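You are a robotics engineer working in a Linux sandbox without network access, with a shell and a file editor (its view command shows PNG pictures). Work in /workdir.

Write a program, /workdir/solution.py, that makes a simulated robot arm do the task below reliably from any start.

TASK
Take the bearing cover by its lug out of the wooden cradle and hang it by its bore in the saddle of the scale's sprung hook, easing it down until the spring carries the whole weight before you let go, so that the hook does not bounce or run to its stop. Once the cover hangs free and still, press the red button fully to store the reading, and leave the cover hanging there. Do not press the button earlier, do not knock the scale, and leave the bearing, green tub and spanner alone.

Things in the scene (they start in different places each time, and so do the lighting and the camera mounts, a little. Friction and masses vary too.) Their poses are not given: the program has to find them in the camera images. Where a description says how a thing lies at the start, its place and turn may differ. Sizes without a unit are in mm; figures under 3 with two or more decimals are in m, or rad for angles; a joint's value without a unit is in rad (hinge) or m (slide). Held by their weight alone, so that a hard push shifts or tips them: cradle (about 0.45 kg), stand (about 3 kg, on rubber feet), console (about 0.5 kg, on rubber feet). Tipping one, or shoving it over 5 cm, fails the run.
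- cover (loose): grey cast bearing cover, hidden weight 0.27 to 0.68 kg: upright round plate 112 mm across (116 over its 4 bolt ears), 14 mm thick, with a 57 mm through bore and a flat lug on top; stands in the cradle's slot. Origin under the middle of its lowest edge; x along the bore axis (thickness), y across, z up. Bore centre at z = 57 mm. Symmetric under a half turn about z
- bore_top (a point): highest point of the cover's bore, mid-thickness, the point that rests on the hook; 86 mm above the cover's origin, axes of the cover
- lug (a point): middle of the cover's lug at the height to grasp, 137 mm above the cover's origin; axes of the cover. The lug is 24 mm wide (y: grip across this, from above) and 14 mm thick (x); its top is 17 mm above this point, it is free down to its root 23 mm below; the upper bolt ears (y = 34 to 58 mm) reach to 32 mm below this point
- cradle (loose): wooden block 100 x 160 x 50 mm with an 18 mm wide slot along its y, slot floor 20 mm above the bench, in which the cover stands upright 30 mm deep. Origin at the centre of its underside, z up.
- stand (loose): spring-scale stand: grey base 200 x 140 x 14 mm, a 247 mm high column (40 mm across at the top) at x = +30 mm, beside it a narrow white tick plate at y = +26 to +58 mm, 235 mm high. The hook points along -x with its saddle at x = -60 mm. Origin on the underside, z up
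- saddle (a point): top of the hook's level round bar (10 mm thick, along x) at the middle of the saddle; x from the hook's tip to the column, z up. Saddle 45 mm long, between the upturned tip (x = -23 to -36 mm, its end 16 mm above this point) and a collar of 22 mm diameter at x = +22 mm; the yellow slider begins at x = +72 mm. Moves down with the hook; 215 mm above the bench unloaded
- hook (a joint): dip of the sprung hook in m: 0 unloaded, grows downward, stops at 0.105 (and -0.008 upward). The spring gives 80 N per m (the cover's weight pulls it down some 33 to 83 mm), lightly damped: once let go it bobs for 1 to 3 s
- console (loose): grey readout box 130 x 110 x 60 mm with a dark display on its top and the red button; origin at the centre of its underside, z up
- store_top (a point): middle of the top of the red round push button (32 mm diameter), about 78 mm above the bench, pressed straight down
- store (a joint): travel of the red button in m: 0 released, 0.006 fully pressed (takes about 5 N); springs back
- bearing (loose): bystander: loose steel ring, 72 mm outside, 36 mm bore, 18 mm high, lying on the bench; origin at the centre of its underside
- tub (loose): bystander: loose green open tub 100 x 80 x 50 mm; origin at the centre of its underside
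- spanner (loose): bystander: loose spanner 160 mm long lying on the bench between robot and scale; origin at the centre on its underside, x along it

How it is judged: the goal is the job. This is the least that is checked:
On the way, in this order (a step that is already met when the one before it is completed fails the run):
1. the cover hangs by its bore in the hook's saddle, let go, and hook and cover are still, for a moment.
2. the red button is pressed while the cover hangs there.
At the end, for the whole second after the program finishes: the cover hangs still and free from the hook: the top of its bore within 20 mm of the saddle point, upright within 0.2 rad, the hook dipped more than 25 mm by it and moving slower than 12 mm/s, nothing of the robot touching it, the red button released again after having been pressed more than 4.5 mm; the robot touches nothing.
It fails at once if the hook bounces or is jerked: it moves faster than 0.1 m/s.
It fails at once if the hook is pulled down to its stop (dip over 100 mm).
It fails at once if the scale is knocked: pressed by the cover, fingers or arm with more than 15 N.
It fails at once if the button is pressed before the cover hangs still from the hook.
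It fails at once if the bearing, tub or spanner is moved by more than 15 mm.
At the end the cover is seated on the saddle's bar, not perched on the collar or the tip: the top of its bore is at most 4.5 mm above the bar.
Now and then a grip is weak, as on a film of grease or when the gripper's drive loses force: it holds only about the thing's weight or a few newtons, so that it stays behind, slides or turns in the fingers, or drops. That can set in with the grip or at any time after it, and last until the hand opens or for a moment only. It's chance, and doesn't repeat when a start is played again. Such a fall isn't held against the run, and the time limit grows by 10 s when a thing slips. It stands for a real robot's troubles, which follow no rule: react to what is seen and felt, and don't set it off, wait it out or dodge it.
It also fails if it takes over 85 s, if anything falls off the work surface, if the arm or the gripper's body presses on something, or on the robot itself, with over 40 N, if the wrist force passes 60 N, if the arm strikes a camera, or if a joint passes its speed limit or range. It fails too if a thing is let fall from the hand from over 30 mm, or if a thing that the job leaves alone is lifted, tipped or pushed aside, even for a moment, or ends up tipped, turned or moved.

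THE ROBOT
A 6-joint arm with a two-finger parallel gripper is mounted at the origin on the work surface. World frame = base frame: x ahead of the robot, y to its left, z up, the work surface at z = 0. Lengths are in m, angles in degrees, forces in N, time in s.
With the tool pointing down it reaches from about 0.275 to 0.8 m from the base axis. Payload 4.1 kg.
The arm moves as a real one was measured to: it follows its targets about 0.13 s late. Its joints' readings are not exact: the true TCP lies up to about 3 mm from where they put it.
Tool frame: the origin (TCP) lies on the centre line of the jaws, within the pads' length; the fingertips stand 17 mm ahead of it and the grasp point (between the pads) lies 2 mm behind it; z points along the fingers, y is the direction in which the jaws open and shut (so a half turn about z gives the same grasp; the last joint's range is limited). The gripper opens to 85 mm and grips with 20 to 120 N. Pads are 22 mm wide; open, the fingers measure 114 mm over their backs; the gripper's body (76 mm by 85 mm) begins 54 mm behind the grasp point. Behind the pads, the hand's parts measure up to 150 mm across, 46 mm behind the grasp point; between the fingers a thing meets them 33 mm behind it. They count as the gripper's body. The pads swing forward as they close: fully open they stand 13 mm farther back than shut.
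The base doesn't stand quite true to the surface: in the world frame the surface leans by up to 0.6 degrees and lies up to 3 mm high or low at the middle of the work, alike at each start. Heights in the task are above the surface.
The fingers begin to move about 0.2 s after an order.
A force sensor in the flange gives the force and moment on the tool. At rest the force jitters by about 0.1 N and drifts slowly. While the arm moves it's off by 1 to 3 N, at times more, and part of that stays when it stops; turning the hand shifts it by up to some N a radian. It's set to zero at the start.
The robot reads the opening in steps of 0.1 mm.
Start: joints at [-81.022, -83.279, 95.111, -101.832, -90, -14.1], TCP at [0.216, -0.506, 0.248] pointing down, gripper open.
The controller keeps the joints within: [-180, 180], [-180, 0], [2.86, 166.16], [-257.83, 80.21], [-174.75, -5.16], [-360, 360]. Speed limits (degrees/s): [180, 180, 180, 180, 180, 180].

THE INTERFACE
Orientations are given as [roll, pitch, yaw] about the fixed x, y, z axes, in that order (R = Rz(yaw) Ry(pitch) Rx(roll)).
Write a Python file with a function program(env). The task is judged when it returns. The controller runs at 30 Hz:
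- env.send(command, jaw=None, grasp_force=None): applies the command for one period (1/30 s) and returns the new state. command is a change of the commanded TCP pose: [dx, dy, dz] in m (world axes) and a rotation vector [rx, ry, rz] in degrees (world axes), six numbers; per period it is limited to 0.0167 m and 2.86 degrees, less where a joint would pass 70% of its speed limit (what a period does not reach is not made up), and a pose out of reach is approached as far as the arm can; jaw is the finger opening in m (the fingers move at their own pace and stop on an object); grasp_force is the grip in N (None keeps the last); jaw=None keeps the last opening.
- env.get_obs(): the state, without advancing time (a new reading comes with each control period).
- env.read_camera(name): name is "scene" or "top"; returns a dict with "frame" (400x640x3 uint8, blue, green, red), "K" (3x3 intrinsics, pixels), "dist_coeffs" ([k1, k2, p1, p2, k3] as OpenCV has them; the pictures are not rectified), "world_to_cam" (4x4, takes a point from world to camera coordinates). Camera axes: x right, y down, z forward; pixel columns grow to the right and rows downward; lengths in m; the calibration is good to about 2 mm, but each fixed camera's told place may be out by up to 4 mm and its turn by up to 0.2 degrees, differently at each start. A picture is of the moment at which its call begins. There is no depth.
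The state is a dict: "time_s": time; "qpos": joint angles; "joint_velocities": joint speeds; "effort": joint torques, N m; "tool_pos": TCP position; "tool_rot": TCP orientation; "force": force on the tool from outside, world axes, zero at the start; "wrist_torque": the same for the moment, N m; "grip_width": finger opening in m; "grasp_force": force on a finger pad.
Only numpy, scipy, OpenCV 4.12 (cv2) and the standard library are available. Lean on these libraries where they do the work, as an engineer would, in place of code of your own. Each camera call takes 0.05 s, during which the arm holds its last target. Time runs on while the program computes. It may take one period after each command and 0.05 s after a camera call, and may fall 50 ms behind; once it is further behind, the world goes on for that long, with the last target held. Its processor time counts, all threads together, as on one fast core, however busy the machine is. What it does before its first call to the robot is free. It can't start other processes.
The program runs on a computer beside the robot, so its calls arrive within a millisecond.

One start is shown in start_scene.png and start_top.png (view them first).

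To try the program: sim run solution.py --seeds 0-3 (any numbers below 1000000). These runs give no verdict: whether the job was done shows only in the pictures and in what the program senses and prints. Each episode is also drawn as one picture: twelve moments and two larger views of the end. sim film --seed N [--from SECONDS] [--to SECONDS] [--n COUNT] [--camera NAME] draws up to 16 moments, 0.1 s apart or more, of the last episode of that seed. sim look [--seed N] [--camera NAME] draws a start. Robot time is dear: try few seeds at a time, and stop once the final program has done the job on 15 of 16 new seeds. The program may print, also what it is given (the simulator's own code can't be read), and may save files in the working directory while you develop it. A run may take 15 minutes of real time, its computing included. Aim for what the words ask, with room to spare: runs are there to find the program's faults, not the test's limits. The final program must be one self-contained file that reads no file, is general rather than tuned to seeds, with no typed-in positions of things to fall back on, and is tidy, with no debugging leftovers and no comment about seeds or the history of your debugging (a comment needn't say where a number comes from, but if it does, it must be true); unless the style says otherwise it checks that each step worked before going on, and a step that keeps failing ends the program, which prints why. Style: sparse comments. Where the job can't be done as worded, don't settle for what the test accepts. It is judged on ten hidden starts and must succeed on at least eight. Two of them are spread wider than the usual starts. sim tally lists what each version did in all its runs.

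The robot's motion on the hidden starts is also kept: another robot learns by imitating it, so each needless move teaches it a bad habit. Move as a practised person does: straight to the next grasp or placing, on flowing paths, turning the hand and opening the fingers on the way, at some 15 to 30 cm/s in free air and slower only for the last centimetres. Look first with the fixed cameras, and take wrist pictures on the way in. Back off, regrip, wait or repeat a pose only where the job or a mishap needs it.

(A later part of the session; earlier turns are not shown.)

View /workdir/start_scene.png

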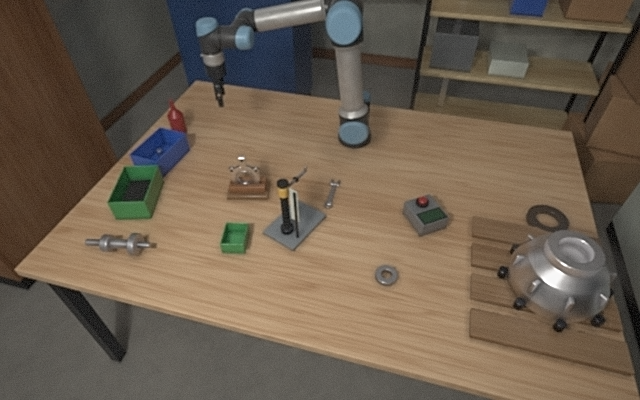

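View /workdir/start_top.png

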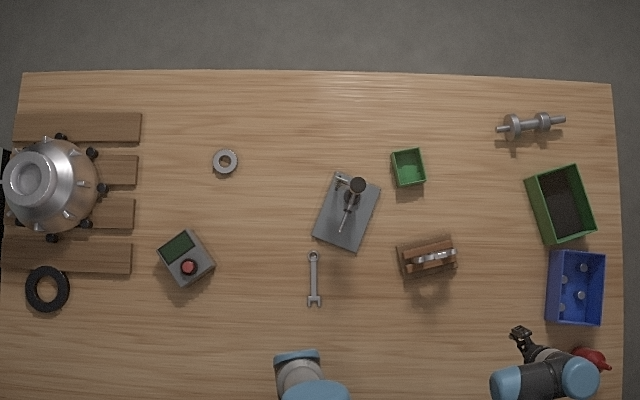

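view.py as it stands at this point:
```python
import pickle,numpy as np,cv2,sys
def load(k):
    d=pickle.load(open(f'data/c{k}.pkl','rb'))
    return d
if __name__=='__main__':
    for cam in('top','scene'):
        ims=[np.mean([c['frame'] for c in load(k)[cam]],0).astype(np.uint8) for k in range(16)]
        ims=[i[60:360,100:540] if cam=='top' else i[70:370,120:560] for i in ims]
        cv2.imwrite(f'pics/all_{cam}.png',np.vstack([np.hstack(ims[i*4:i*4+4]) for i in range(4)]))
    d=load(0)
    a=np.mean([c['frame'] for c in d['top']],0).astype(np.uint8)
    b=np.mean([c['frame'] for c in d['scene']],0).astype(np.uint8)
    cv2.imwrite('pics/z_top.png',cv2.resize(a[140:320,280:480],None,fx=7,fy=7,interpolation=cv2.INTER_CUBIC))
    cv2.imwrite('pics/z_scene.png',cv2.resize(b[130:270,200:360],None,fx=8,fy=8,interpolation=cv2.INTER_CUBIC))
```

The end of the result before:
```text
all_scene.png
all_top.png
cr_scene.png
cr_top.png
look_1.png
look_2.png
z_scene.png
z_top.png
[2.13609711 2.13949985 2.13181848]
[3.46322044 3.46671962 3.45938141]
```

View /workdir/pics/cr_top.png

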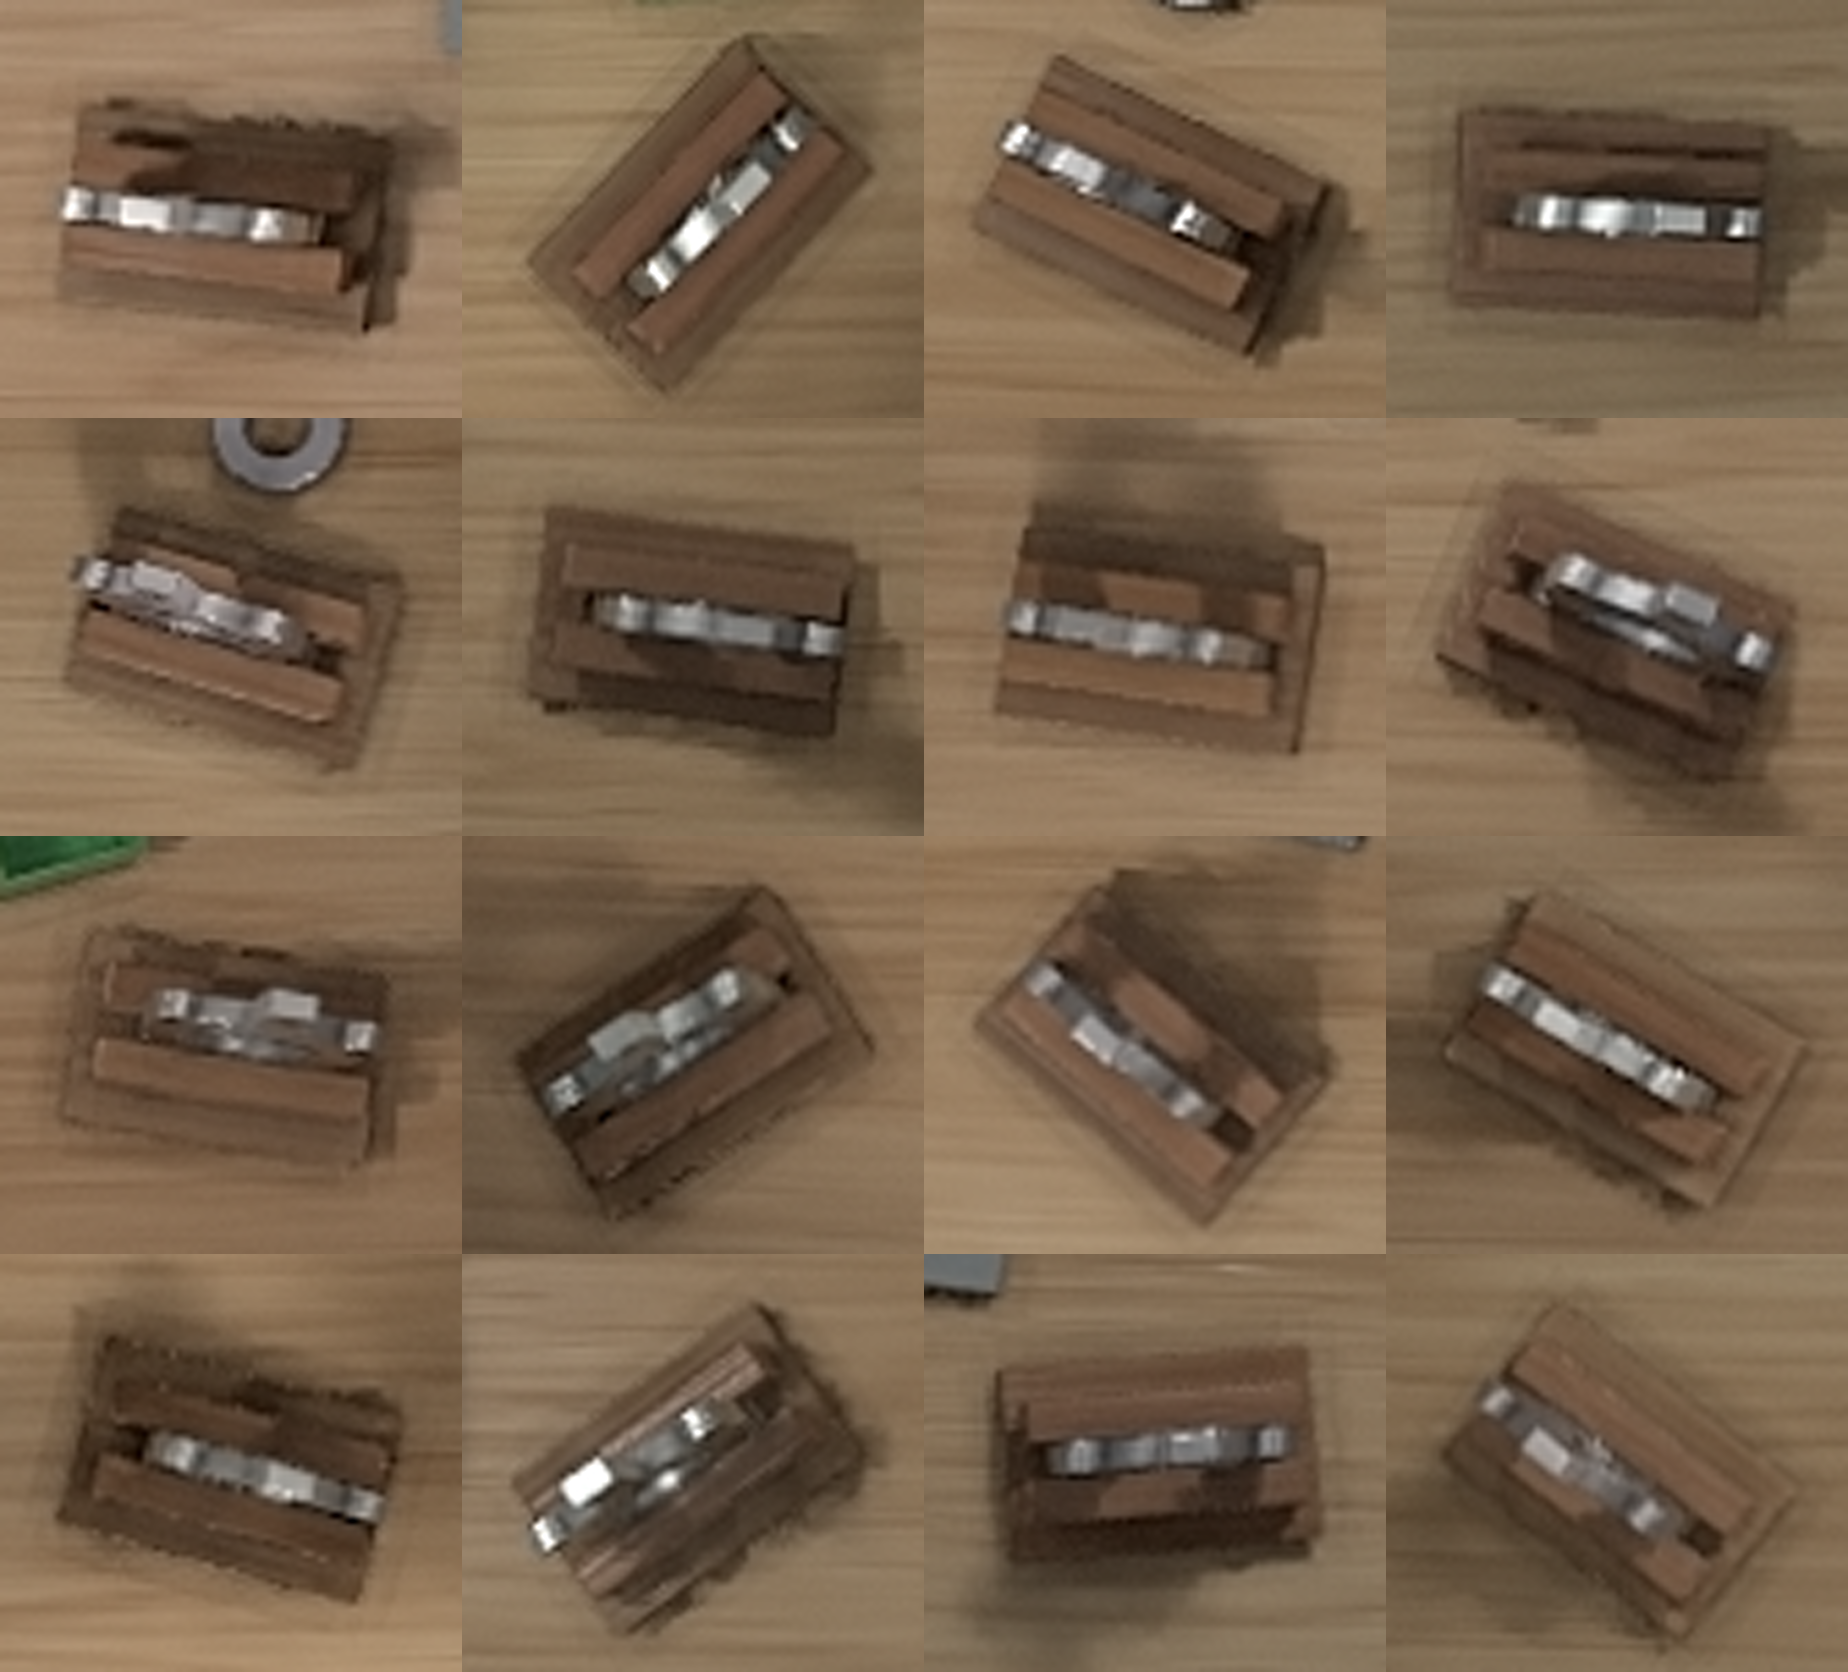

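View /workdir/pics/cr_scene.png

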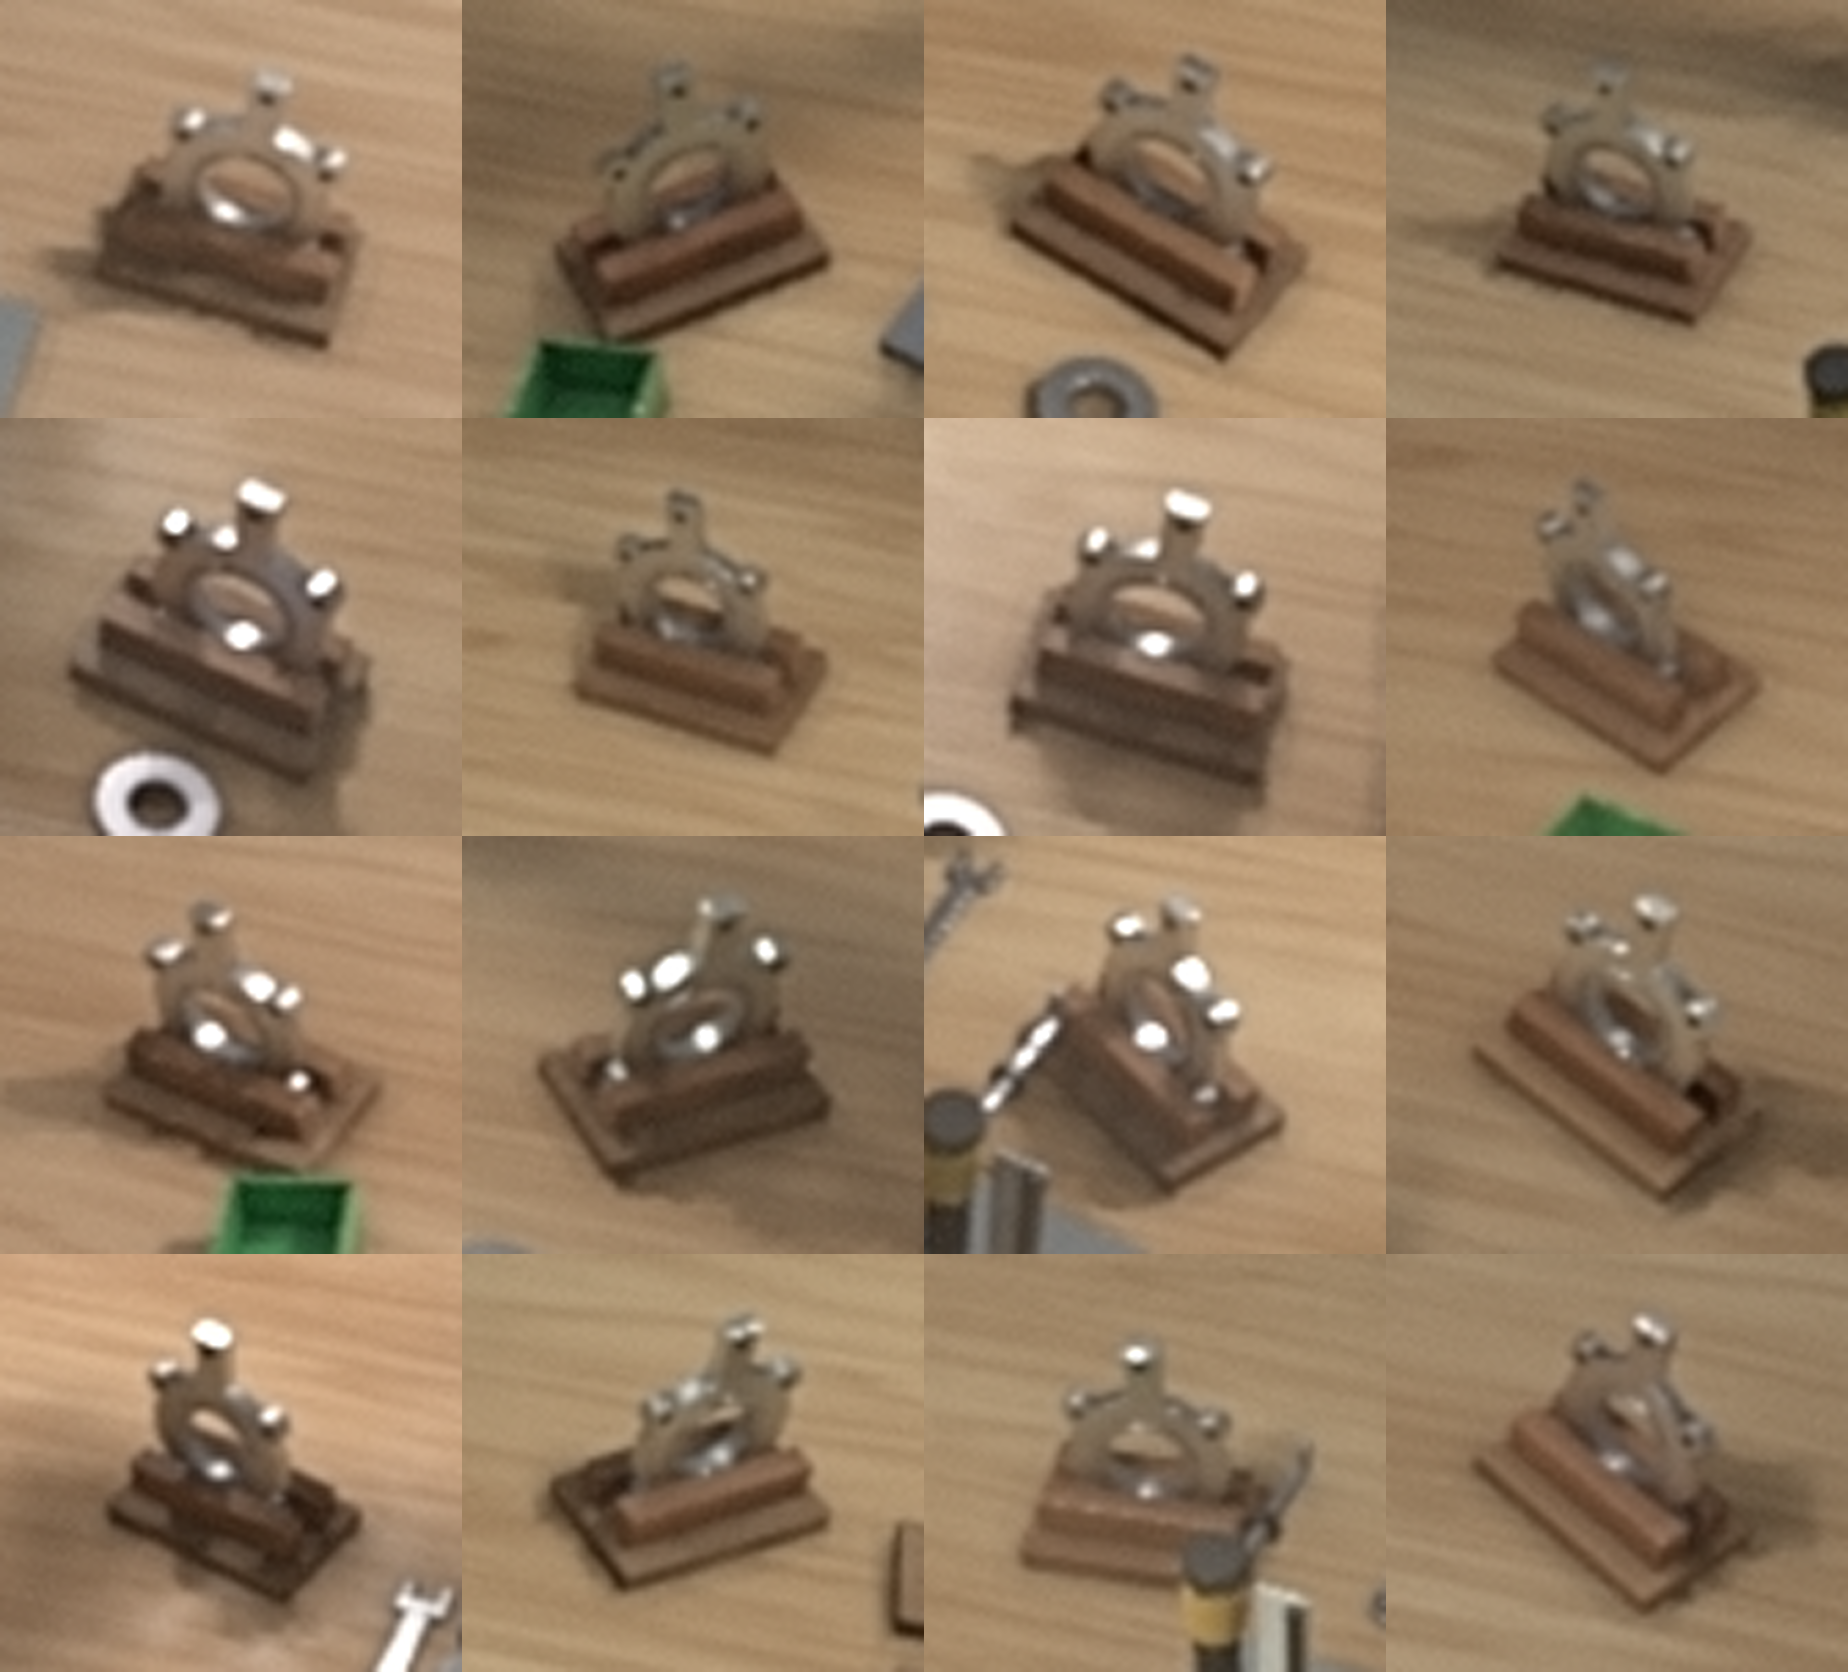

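```bash
cd /workdir; cat > v3.py <<'E'
from view import *
top=[(172,125),(652-440,168),(1072-880,130),(1538-1320,120),(228,408-300),(638-440,398-300),(1052-880,445-300),(1498-1320,455-300),(155,762-600),(656-440,748-600),(1052-880,692-600),(1550-1320,710-600)]
sc=[(228,155),(644-440,125),(1100-880,148),(1514-1320,150),(182,462-300),(657-440,465-300),(1108-880,445-300),(1562-1320,435-300),(248,742-600),(638-440,745-600),(1102-880,770-600),(1502-1320,758-600)]
for cam,L,o in(('top',top,(100,60)),('scene',sc,(120,70))):
    t=[]
    for k in range(12):
        im=np.mean([c['frame'] for c in load(k)[cam]],0).astype(np.uint8)
        x,y=L[k][0]+o[0],L[k][1]+o[1]
        t.append(cv2.resize(im[y-50:y+50,x-42:x+42],None,fx=5.5,fy=5.5,interpolation=cv2.INTER_CUBIC))
    cv2.imwrite(f'pics/st_{cam}.png',np.vstack([np.hstack(t[i*4:i*4+4]) for i in range(3)]))
E
python3 v3.py
```

View /workdir/pics/st_top.png

View /workdir/pics/st_scene.png

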